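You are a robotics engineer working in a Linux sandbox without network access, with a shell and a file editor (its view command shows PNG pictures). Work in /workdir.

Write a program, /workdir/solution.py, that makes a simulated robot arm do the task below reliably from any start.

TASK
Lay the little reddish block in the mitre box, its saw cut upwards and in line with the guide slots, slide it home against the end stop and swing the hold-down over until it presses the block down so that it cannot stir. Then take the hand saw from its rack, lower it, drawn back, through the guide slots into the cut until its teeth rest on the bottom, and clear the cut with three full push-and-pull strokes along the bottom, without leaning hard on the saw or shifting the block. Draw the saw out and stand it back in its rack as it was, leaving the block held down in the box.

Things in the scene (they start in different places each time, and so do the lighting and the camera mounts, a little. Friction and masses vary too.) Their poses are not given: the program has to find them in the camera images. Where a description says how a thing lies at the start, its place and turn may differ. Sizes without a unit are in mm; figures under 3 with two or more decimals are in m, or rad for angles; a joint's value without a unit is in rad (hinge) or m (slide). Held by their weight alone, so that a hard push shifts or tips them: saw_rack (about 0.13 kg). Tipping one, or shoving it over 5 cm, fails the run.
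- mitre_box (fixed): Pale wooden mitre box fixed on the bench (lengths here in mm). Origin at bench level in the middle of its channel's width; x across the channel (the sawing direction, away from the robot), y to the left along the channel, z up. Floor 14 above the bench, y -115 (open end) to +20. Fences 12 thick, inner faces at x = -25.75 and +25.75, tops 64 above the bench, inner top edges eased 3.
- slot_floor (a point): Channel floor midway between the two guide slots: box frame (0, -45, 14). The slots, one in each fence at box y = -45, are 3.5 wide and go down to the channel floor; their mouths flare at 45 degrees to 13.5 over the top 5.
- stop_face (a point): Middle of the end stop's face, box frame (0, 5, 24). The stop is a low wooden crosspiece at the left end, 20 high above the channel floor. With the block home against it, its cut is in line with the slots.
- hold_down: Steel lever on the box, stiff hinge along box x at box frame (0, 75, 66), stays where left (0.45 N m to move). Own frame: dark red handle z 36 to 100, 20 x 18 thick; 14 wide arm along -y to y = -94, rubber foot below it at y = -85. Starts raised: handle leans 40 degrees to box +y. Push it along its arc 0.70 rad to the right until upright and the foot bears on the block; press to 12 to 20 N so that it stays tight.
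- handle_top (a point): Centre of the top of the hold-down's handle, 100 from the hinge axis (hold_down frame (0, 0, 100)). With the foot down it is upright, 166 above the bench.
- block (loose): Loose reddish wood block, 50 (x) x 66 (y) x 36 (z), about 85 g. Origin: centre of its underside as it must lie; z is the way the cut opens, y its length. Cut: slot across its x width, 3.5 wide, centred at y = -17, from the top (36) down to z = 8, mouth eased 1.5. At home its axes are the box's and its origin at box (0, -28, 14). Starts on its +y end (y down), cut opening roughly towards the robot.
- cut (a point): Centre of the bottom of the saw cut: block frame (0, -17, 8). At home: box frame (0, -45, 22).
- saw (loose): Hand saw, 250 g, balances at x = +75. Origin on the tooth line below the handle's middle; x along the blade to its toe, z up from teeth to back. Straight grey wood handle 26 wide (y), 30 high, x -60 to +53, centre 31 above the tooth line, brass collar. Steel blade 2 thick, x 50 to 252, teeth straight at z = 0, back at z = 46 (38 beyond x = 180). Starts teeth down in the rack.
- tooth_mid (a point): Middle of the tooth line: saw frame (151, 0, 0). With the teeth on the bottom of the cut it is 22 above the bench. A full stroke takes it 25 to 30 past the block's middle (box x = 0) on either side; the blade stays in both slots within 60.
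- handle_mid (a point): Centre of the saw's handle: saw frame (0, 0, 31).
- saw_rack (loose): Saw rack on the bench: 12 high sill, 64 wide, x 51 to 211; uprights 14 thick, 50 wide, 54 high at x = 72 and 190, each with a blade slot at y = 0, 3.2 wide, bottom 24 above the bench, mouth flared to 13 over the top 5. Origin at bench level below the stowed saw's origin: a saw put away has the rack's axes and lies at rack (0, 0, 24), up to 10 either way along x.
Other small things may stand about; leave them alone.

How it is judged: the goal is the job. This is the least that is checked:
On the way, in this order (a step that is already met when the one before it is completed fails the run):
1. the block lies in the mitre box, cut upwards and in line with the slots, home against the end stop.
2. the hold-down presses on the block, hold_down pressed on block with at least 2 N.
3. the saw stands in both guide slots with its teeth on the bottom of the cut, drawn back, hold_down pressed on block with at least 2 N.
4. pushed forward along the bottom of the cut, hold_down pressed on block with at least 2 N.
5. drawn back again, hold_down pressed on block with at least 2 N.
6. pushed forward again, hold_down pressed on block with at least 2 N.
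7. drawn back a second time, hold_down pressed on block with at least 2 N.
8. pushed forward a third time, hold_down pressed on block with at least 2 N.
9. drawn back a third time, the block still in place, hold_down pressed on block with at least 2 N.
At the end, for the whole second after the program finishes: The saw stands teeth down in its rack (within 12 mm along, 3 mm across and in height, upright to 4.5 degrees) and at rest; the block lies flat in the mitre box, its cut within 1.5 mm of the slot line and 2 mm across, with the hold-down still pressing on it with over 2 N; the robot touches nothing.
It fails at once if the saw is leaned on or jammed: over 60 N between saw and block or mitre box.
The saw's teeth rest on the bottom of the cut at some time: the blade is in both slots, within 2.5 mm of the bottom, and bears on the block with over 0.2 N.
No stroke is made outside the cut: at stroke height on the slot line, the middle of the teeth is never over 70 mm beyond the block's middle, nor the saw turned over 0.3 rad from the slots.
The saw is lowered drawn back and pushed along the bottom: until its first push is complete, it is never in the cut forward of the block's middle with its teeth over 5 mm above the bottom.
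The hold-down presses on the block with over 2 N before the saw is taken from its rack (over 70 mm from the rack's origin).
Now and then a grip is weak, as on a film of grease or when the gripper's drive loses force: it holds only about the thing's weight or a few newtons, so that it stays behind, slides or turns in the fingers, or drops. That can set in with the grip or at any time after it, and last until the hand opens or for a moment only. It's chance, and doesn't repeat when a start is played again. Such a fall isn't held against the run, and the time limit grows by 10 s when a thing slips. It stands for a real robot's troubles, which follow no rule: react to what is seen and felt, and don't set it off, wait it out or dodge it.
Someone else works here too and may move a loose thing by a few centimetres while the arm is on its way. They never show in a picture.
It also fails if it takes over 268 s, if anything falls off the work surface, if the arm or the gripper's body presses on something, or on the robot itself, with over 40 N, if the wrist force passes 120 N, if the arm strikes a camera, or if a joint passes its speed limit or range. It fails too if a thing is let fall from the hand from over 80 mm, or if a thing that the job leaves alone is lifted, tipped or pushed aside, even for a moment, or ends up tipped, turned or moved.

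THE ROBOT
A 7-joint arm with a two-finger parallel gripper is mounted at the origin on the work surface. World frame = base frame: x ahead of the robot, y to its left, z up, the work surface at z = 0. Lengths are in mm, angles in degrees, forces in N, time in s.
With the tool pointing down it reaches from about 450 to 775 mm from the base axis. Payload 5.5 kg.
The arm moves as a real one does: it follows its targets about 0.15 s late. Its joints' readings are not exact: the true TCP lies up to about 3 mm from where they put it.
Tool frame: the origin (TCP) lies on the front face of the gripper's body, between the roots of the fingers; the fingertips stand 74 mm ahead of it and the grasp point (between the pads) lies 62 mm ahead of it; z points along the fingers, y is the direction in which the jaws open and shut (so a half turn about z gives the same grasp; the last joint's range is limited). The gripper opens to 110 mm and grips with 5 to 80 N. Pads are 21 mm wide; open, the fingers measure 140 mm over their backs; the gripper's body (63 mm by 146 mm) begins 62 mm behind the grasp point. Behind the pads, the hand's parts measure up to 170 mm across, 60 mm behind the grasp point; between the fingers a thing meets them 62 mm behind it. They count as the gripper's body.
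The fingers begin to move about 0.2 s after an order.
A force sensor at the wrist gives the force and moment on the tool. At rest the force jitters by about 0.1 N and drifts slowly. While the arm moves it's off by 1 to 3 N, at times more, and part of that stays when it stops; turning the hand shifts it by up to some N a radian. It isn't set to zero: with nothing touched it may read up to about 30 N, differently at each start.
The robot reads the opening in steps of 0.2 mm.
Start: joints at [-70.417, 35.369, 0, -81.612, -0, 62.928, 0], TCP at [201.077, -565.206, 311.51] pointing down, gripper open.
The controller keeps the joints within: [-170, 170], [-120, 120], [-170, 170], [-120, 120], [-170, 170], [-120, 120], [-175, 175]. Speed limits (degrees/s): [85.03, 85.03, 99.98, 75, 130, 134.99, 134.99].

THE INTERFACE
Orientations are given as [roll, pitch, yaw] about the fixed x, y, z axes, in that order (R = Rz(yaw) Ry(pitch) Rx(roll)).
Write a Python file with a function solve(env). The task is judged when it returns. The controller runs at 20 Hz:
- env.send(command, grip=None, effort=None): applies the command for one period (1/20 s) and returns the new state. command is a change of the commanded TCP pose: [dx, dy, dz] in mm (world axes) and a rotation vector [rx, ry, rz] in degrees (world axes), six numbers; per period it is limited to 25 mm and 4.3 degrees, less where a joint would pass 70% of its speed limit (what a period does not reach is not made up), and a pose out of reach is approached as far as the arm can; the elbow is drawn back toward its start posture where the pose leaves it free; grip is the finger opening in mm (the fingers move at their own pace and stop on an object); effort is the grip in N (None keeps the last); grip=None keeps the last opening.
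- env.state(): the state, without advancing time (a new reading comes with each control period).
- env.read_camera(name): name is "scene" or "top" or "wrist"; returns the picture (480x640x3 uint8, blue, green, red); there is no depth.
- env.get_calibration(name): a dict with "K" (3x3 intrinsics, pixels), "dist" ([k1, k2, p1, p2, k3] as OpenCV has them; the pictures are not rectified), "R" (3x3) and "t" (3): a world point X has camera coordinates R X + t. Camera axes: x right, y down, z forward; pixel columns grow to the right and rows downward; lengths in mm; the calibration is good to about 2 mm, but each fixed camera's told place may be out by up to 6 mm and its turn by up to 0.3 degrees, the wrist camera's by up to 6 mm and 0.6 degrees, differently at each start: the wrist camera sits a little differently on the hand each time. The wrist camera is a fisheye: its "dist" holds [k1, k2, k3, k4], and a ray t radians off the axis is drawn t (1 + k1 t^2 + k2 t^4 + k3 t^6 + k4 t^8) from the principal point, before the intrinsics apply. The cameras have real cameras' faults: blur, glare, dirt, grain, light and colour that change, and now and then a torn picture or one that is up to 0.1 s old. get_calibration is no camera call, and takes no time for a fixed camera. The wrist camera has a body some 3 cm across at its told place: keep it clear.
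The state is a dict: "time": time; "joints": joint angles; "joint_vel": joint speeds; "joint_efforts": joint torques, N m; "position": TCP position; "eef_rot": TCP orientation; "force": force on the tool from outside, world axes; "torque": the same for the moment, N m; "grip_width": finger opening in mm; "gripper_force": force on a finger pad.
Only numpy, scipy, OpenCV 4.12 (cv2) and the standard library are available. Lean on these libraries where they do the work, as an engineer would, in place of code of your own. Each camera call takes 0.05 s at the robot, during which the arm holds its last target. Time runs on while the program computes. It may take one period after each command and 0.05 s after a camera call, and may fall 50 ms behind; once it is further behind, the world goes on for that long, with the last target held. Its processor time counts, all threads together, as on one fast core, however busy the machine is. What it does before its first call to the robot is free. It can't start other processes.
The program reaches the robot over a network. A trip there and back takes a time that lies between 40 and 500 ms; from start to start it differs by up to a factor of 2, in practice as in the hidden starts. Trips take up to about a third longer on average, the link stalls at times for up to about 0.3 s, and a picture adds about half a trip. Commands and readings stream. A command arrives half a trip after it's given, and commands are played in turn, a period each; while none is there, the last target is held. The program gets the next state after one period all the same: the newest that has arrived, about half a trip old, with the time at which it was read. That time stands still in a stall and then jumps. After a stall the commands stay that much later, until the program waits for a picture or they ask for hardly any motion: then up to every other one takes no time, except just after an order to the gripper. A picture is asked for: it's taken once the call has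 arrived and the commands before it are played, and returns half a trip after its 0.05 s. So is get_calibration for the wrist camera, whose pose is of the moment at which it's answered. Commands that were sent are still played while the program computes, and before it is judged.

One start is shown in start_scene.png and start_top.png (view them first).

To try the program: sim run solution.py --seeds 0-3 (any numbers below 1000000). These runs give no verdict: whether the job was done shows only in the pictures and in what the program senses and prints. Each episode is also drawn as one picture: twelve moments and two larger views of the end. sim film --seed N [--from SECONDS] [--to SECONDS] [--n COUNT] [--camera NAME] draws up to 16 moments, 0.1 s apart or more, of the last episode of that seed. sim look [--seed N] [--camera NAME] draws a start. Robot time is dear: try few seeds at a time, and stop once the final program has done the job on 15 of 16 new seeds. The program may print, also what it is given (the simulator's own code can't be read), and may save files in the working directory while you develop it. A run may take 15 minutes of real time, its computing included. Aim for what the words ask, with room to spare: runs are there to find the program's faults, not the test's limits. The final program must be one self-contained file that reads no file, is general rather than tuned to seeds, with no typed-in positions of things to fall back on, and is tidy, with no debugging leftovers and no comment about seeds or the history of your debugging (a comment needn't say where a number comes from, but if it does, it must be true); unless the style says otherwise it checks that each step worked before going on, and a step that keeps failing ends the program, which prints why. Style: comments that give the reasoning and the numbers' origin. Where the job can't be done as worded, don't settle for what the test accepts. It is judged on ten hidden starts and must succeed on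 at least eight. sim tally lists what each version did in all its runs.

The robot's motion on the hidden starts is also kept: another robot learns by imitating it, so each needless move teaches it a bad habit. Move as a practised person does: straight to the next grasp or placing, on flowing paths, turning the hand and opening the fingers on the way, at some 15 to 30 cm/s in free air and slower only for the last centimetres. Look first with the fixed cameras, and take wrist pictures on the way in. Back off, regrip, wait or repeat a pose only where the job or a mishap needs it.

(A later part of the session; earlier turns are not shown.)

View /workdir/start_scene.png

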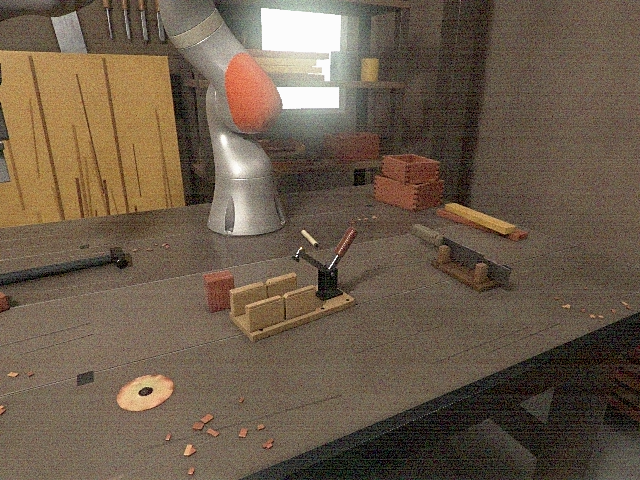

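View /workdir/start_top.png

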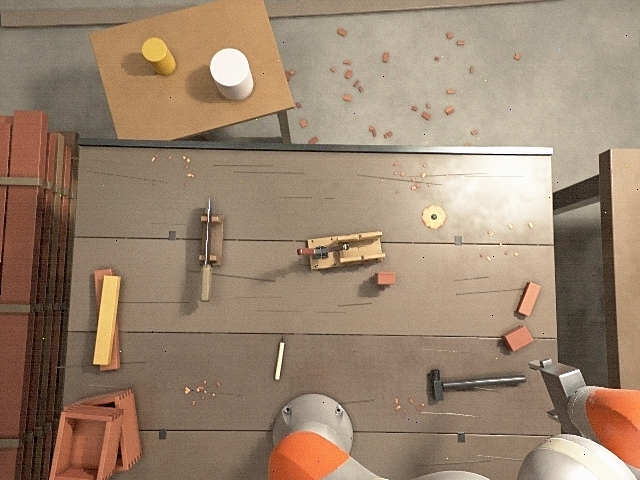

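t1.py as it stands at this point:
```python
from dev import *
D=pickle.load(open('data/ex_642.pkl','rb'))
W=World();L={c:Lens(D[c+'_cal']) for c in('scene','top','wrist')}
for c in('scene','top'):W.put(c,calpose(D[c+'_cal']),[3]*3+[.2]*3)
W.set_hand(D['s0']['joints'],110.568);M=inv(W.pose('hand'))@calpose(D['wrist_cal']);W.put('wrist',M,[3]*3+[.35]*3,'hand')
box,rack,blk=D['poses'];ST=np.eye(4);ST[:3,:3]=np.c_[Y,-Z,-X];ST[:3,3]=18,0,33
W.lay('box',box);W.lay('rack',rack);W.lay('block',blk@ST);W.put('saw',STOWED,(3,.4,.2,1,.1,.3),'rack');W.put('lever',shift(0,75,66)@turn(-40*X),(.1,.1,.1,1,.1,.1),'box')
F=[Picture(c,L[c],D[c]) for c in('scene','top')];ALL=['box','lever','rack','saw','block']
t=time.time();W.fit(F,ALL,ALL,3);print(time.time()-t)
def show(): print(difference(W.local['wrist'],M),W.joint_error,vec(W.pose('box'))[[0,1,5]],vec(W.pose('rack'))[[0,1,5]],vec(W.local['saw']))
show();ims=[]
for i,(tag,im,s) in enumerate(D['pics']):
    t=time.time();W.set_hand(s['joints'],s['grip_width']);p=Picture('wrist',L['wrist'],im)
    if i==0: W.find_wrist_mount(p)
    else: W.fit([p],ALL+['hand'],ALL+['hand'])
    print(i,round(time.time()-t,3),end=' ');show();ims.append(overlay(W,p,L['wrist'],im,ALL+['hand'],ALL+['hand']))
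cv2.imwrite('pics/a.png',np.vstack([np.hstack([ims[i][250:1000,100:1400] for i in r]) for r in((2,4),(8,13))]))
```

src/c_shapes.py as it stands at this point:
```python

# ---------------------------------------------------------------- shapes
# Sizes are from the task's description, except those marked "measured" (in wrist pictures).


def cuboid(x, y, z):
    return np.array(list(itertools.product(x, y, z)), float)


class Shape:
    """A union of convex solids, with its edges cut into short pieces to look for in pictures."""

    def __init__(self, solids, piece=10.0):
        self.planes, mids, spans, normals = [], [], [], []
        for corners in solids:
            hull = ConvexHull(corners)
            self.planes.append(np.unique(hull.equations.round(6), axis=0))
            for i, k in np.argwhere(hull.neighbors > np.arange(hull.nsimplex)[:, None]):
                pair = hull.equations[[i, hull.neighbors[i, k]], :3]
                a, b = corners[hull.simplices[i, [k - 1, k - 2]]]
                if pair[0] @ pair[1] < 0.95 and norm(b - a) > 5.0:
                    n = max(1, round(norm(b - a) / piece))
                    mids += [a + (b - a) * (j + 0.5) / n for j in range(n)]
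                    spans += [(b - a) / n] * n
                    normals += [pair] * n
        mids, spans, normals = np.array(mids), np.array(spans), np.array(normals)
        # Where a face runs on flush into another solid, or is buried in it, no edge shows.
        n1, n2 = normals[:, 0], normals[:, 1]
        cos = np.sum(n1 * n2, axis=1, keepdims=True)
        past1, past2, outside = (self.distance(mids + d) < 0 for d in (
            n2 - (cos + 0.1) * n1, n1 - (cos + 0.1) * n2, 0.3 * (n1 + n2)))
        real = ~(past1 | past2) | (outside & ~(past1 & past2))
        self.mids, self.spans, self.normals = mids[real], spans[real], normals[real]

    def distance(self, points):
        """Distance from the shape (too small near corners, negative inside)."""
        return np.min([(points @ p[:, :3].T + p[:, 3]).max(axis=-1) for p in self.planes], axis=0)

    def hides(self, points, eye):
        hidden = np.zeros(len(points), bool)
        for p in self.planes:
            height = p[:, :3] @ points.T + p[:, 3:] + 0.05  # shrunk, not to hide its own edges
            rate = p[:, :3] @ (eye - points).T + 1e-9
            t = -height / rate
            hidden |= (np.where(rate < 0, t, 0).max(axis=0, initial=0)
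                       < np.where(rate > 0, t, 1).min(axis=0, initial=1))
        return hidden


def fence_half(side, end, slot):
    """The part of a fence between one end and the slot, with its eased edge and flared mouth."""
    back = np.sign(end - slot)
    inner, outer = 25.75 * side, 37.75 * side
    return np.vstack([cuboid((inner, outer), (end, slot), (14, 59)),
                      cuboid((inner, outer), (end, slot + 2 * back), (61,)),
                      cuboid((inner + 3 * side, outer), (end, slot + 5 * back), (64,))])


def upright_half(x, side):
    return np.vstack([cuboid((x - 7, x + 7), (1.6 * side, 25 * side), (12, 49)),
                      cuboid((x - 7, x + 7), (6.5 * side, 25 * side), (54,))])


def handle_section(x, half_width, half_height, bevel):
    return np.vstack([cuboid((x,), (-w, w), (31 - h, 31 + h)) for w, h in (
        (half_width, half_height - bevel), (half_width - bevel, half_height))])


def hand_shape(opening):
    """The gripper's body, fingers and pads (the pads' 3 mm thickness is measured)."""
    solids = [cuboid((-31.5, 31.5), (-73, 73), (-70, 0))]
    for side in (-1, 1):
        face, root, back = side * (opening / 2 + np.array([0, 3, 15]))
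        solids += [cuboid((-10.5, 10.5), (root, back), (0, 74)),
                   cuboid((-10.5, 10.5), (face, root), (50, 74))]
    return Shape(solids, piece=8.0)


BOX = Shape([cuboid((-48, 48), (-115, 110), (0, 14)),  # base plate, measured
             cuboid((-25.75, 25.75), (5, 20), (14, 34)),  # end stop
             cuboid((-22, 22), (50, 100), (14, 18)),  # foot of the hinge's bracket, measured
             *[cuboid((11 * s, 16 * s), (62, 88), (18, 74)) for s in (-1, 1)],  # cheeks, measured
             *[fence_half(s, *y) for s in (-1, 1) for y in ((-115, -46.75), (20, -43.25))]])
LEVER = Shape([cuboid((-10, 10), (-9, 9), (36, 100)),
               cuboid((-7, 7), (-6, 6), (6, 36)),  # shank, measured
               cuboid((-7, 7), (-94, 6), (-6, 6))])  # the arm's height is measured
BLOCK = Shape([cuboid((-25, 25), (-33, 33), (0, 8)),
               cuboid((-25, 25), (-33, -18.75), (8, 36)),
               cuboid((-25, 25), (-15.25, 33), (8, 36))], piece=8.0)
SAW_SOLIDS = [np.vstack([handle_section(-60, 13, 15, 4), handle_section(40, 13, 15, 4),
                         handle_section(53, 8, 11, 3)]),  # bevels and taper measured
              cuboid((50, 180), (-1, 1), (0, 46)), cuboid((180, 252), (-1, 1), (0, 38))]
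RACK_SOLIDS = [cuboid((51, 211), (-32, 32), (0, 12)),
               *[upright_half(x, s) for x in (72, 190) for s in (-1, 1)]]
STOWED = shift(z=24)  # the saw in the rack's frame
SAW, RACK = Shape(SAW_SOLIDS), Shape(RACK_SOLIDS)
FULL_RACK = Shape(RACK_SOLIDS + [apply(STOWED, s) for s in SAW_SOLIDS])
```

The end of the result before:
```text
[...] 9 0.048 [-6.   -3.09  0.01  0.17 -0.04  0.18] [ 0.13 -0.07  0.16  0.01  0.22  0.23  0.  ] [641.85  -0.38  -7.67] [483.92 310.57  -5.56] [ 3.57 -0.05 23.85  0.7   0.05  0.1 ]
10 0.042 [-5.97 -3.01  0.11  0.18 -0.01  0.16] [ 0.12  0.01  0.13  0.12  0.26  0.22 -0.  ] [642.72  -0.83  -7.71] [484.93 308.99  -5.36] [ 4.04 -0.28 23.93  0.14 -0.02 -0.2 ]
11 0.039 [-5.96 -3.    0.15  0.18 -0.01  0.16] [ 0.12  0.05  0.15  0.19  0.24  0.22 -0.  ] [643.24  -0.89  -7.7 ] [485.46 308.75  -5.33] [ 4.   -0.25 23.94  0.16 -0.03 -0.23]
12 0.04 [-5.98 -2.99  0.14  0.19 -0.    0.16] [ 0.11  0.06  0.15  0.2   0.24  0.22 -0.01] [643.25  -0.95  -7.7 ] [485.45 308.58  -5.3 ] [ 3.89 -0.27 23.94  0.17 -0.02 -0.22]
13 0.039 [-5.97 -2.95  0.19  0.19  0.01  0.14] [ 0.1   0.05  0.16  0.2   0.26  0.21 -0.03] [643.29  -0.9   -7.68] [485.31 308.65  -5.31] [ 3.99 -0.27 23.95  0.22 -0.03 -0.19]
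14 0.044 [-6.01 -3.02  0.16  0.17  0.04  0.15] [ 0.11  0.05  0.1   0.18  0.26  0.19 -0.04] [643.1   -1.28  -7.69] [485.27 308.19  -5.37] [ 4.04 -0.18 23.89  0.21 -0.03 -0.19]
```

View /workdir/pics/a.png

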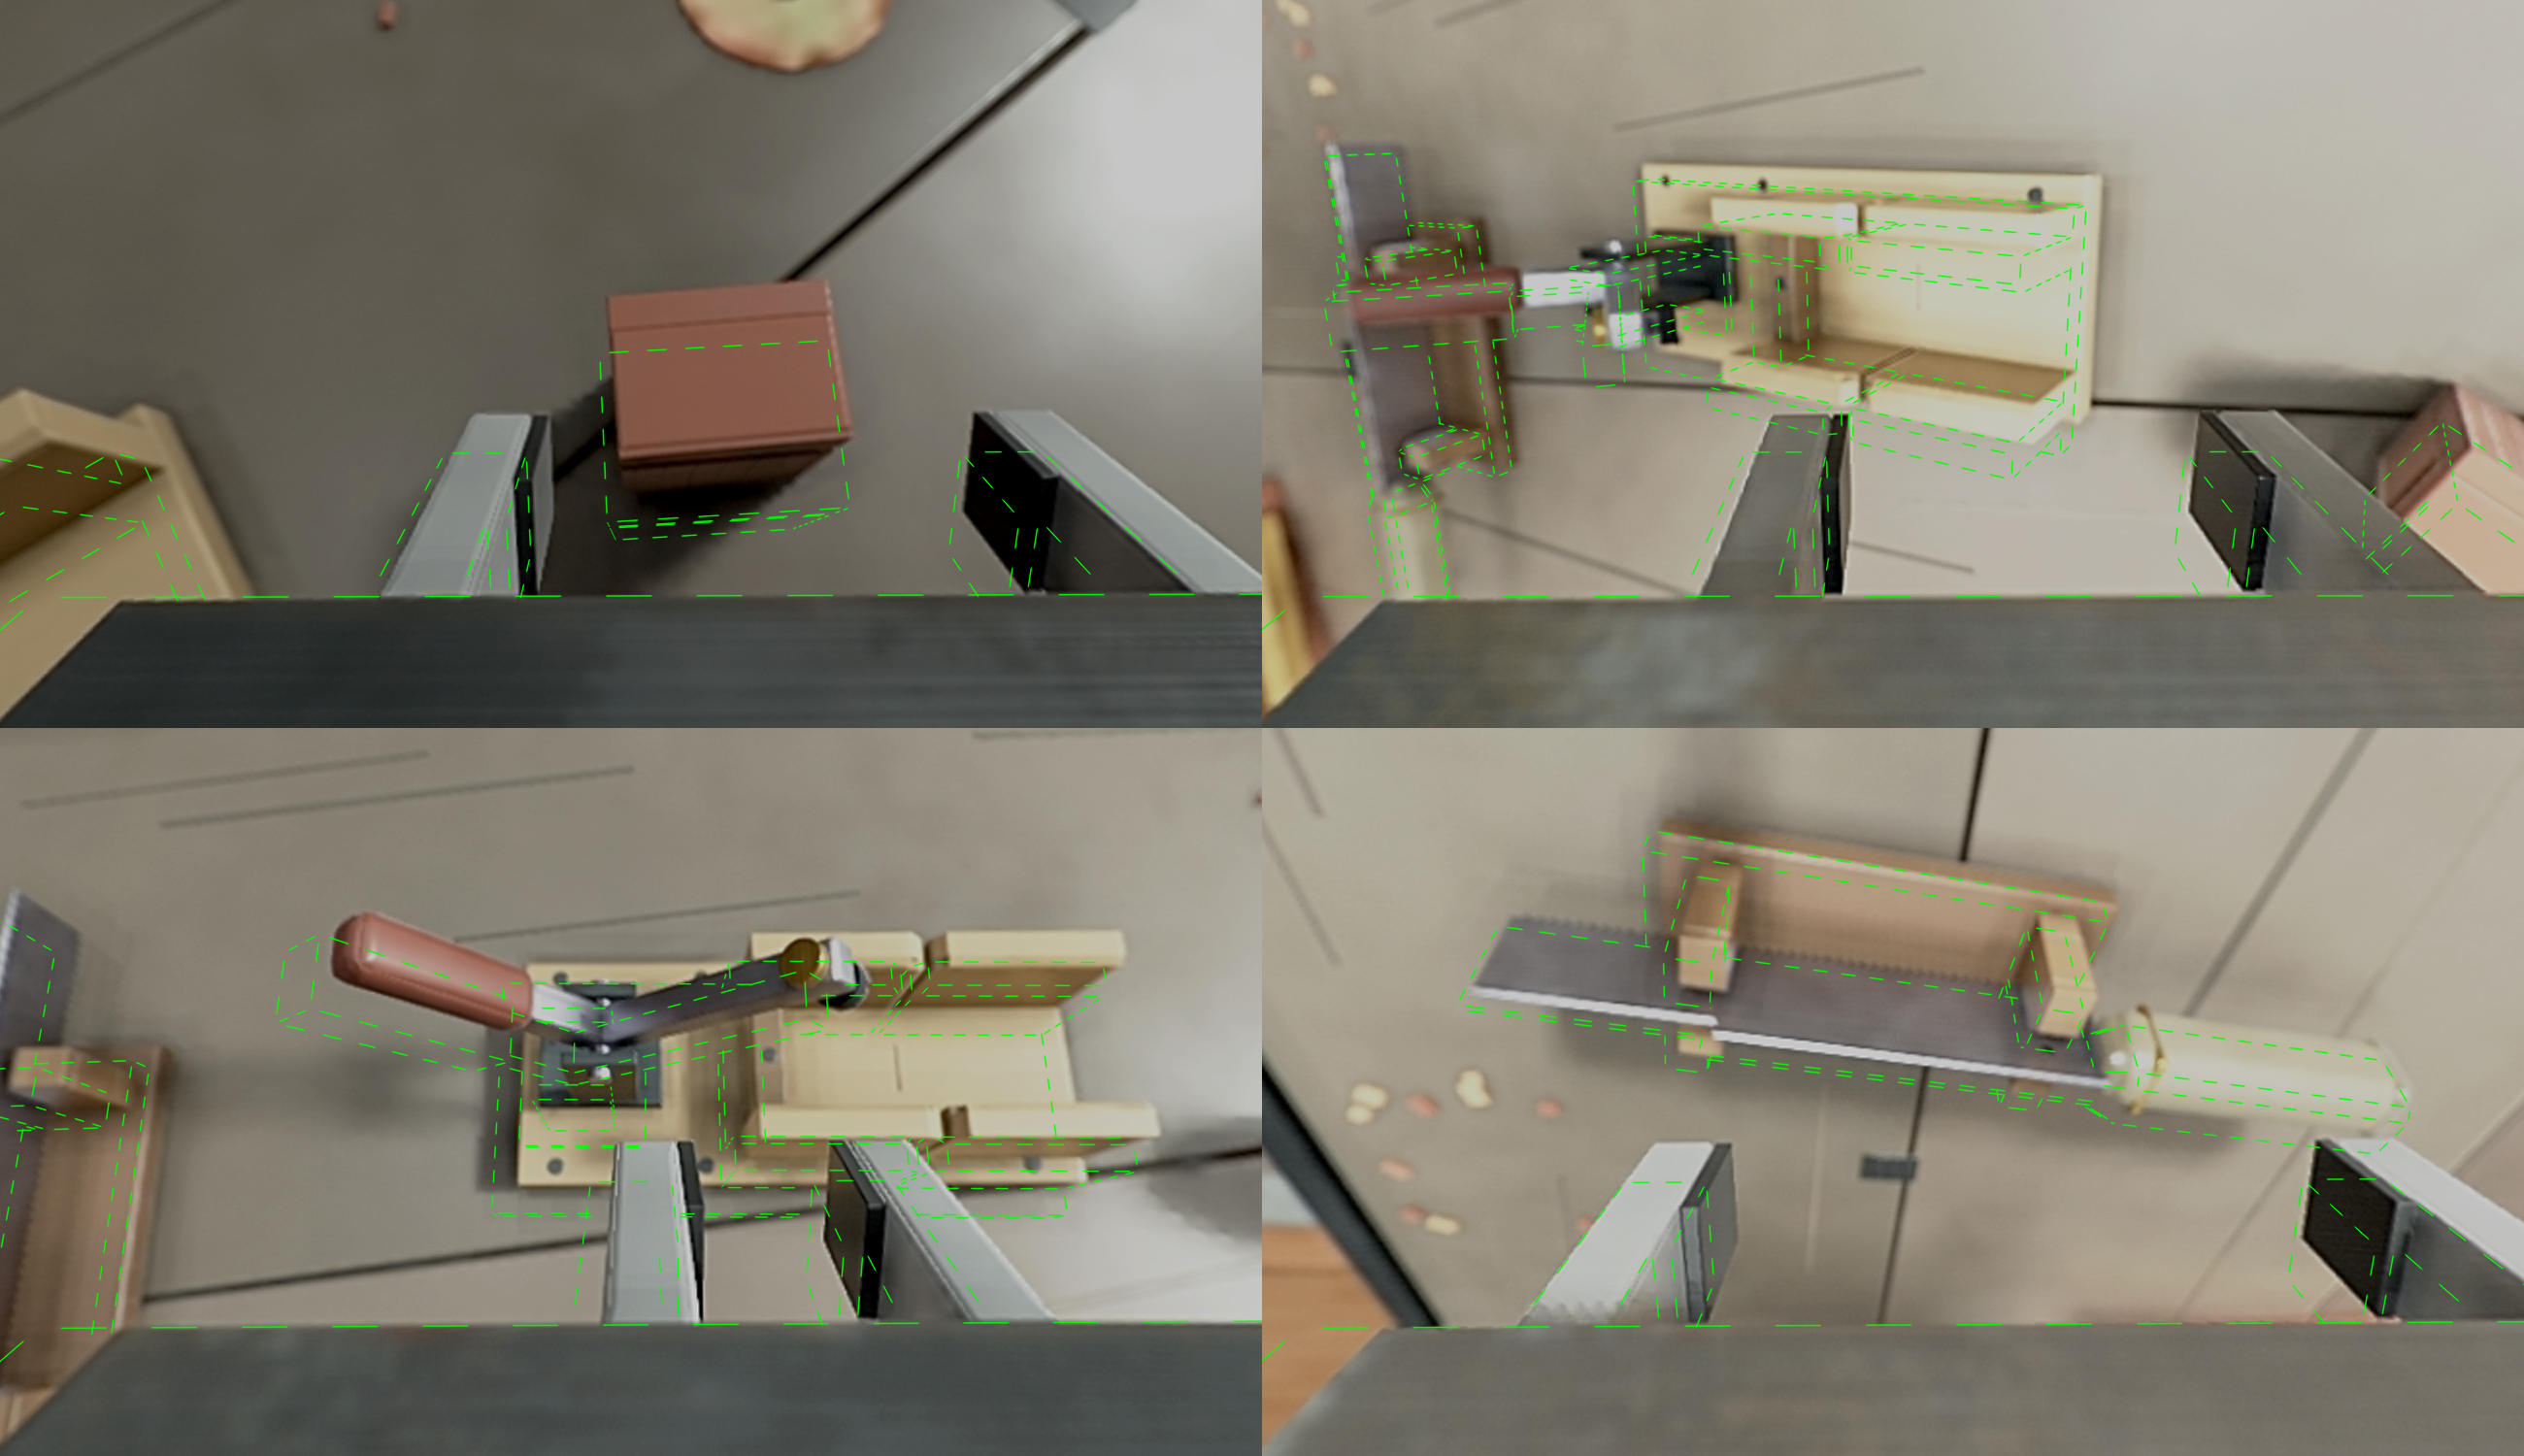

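```bash
cd /workdir; python3 - <<'E'
s=open('src/c_shapes.py').read()
s=s.replace("def __init__(self, solids, piece=10.0):\n        self.planes, mids, spans, normals = [], [], [], []","def __init__(self, solids, piece=10.0, bulk=()):\n        \"\"\"Solids in bulk are known only roughly: they hide and obstruct but give no edges.\"\"\"\n        self.planes = [np.unique(ConvexHull(c).equations.round(6), axis=0) for c in (*solids, *bulk)]\n        mids, spans, normals = [], [], []")
s=s.replace("            self.planes.append(np.unique(hull.equations.round(6), axis=0))\n","")
s=s.replace("solids = [cuboid((-31.5, 31.5), (-73, 73), (-70, 0))]","solids = []").replace("Shape(solids, piece=8.0)","Shape(solids, 8.0, bulk=[cuboid((-34, 34), (-85, 85), (-70, 2))])")
open('src/c_shapes.py','w').write(s)
E
python3 t1.py
```

View /workdir/pics/a.png

```text
0.03161978721618652
[0. 0. 0. 0. 0. 0.] [0. 0. 0. 0. 0. 0. 0.] [640.64  -2.08  -7.58] [479.61 309.17  -5.17] [ 3.54  0.02 23.92  0.84  0.02  0.1 ]
0 0.044 [-0.1   0.9  -5.18  0.06 -0.    0.15] [0. 0. 0. 0. 0. 0. 0.] [640.64  -2.08  -7.58] [479.61 309.17  -5.17] [ 3.54  0.02 23.92  0.84  0.02  0.1 ]
1 0.042 [-0.25  1.18 -5.33  0.11  0.05  0.11] [ 0.01 -0.01  0.    0.01 -0.02 -0.   -0.02] [640.8   -1.87  -7.58] [479.95 309.47  -5.21] [ 3.53  0.02 23.91  0.84  0.02  0.1 ]
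2 0.04 [-0.67  0.93 -5.13  0.04  0.21  0.16] [ 0.01 -0.01  0.01 -0.   -0.01  0.01 -0.02] [640.53  -1.29  -7.61] [479.75 310.11  -5.22] [ 3.53  0.02 23.92  0.84  0.02  0.1 ]
3 0.045 [-2.25  1.33 -3.79  0.17  0.93  0.1 ] [-0.01 -0.14 -0.06  0.13  0.05  0.18 -0.04] [641.54  -2.34  -7.43] [480.47 308.91  -5.17] [ 3.52  0.02 23.91  0.83  0.02  0.1 ]
4 0.054 [-0.44  1.31 -4.41  0.24  0.12  0.24] [-0.05 -0.22 -0.06  0.19  0.16  0.28  0.04] [644.49  -4.45  -7.3 ] [482.31 305.97  -5.18] [ 4.12  0.13 23.97  0.83  0.    0.16]
5 0.039 [-0.77  1.68 -3.87  0.5   0.24  0.34] [-0.01 -0.14  0.06  0.32  0.3   0.19  0.09] [646.78  -3.59  -7.43] [485.3  306.87  -5.28] [ 4.09  0.13 23.95  0.83  0.01  0.16]
6 0.032 [-0.7   1.64 -3.96  0.52  0.19  0.38] [ 0.01 -0.11  0.07  0.34  0.32  0.18  0.1 ] [647.42  -3.48  -7.47] [486.27 307.03  -5.32] [ 4.07  0.13 23.95  0.84  0.01  0.16]
7 0.034 [-0.61  1.48 -3.96  0.48  0.15  0.4 ] [ 0.03 -0.1   0.04  0.37  0.32  0.18  0.11] [647.61  -3.76  -7.48] [486.62 306.77  -5.33] [ 4.06  0.12 23.95  0.86  0.    0.16]
8 0.043 [-0.89  1.25 -4.02  0.44  0.24  0.54] [ 0.08 -0.08  0.11  0.28  0.3  -0.01  0.2 ] [648.6   -2.61  -7.64] [488.25 308.17  -5.49] [ 4.01  0.06 23.95  0.63 -0.    0.18]
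9 0.043 [-0.61  1.19 -4.49  0.38  0.09  0.53] [ 0.13 -0.04  0.05  0.31  0.37 -0.    0.18] [649.06  -2.79  -7.68] [489.11 308.2   -5.48] [ 3.85  0.07 23.96  0.63 -0.01  0.17]
10 0.038 [-0.6   1.13 -4.64  0.3   0.08  0.43] [ 0.09 -0.02  0.02  0.29  0.36  0.    0.1 ] [648.35  -3.6   -7.55] [487.48 308.15  -5.74] [ 4.06 -0.01 23.99  0.99 -0.09  0.1 ]
11 0.039 [-0.62  1.09 -4.49  0.28  0.1   0.41] [0.08 0.05 0.05 0.41 0.32 0.01 0.1 ] [649.16  -3.66  -7.5 ] [488.29 308.05  -5.78] [ 4.02 -0.03 23.99  0.93 -0.1   0.1 ]
12 0.039 [-0.65  1.12 -4.47  0.28  0.11  0.4 ] [0.07 0.06 0.05 0.42 0.32 0.01 0.09] [649.19  -3.74  -7.49] [488.24 307.89  -5.78] [ 4.01 -0.06 23.99  0.93 -0.1   0.11]
13 0.038 [-0.62  0.95 -4.82  0.25  0.05  0.46] [0.12 0.11 0.   0.43 0.29 0.02 0.11] [649.15  -3.94  -7.54] [488.51 307.86  -5.84] [ 4.22 -0.05 24.07  0.94 -0.14  0.12]
14 0.042 [-0.44  0.67 -4.78  0.15 -0.    0.48] [ 0.12  0.05 -0.01  0.35  0.22  0.05  0.14] [648.37  -4.17  -7.53] [487.75 307.42  -5.82] [ 4.29 -0.14 24.15  1.   -0.15  0.12]
```

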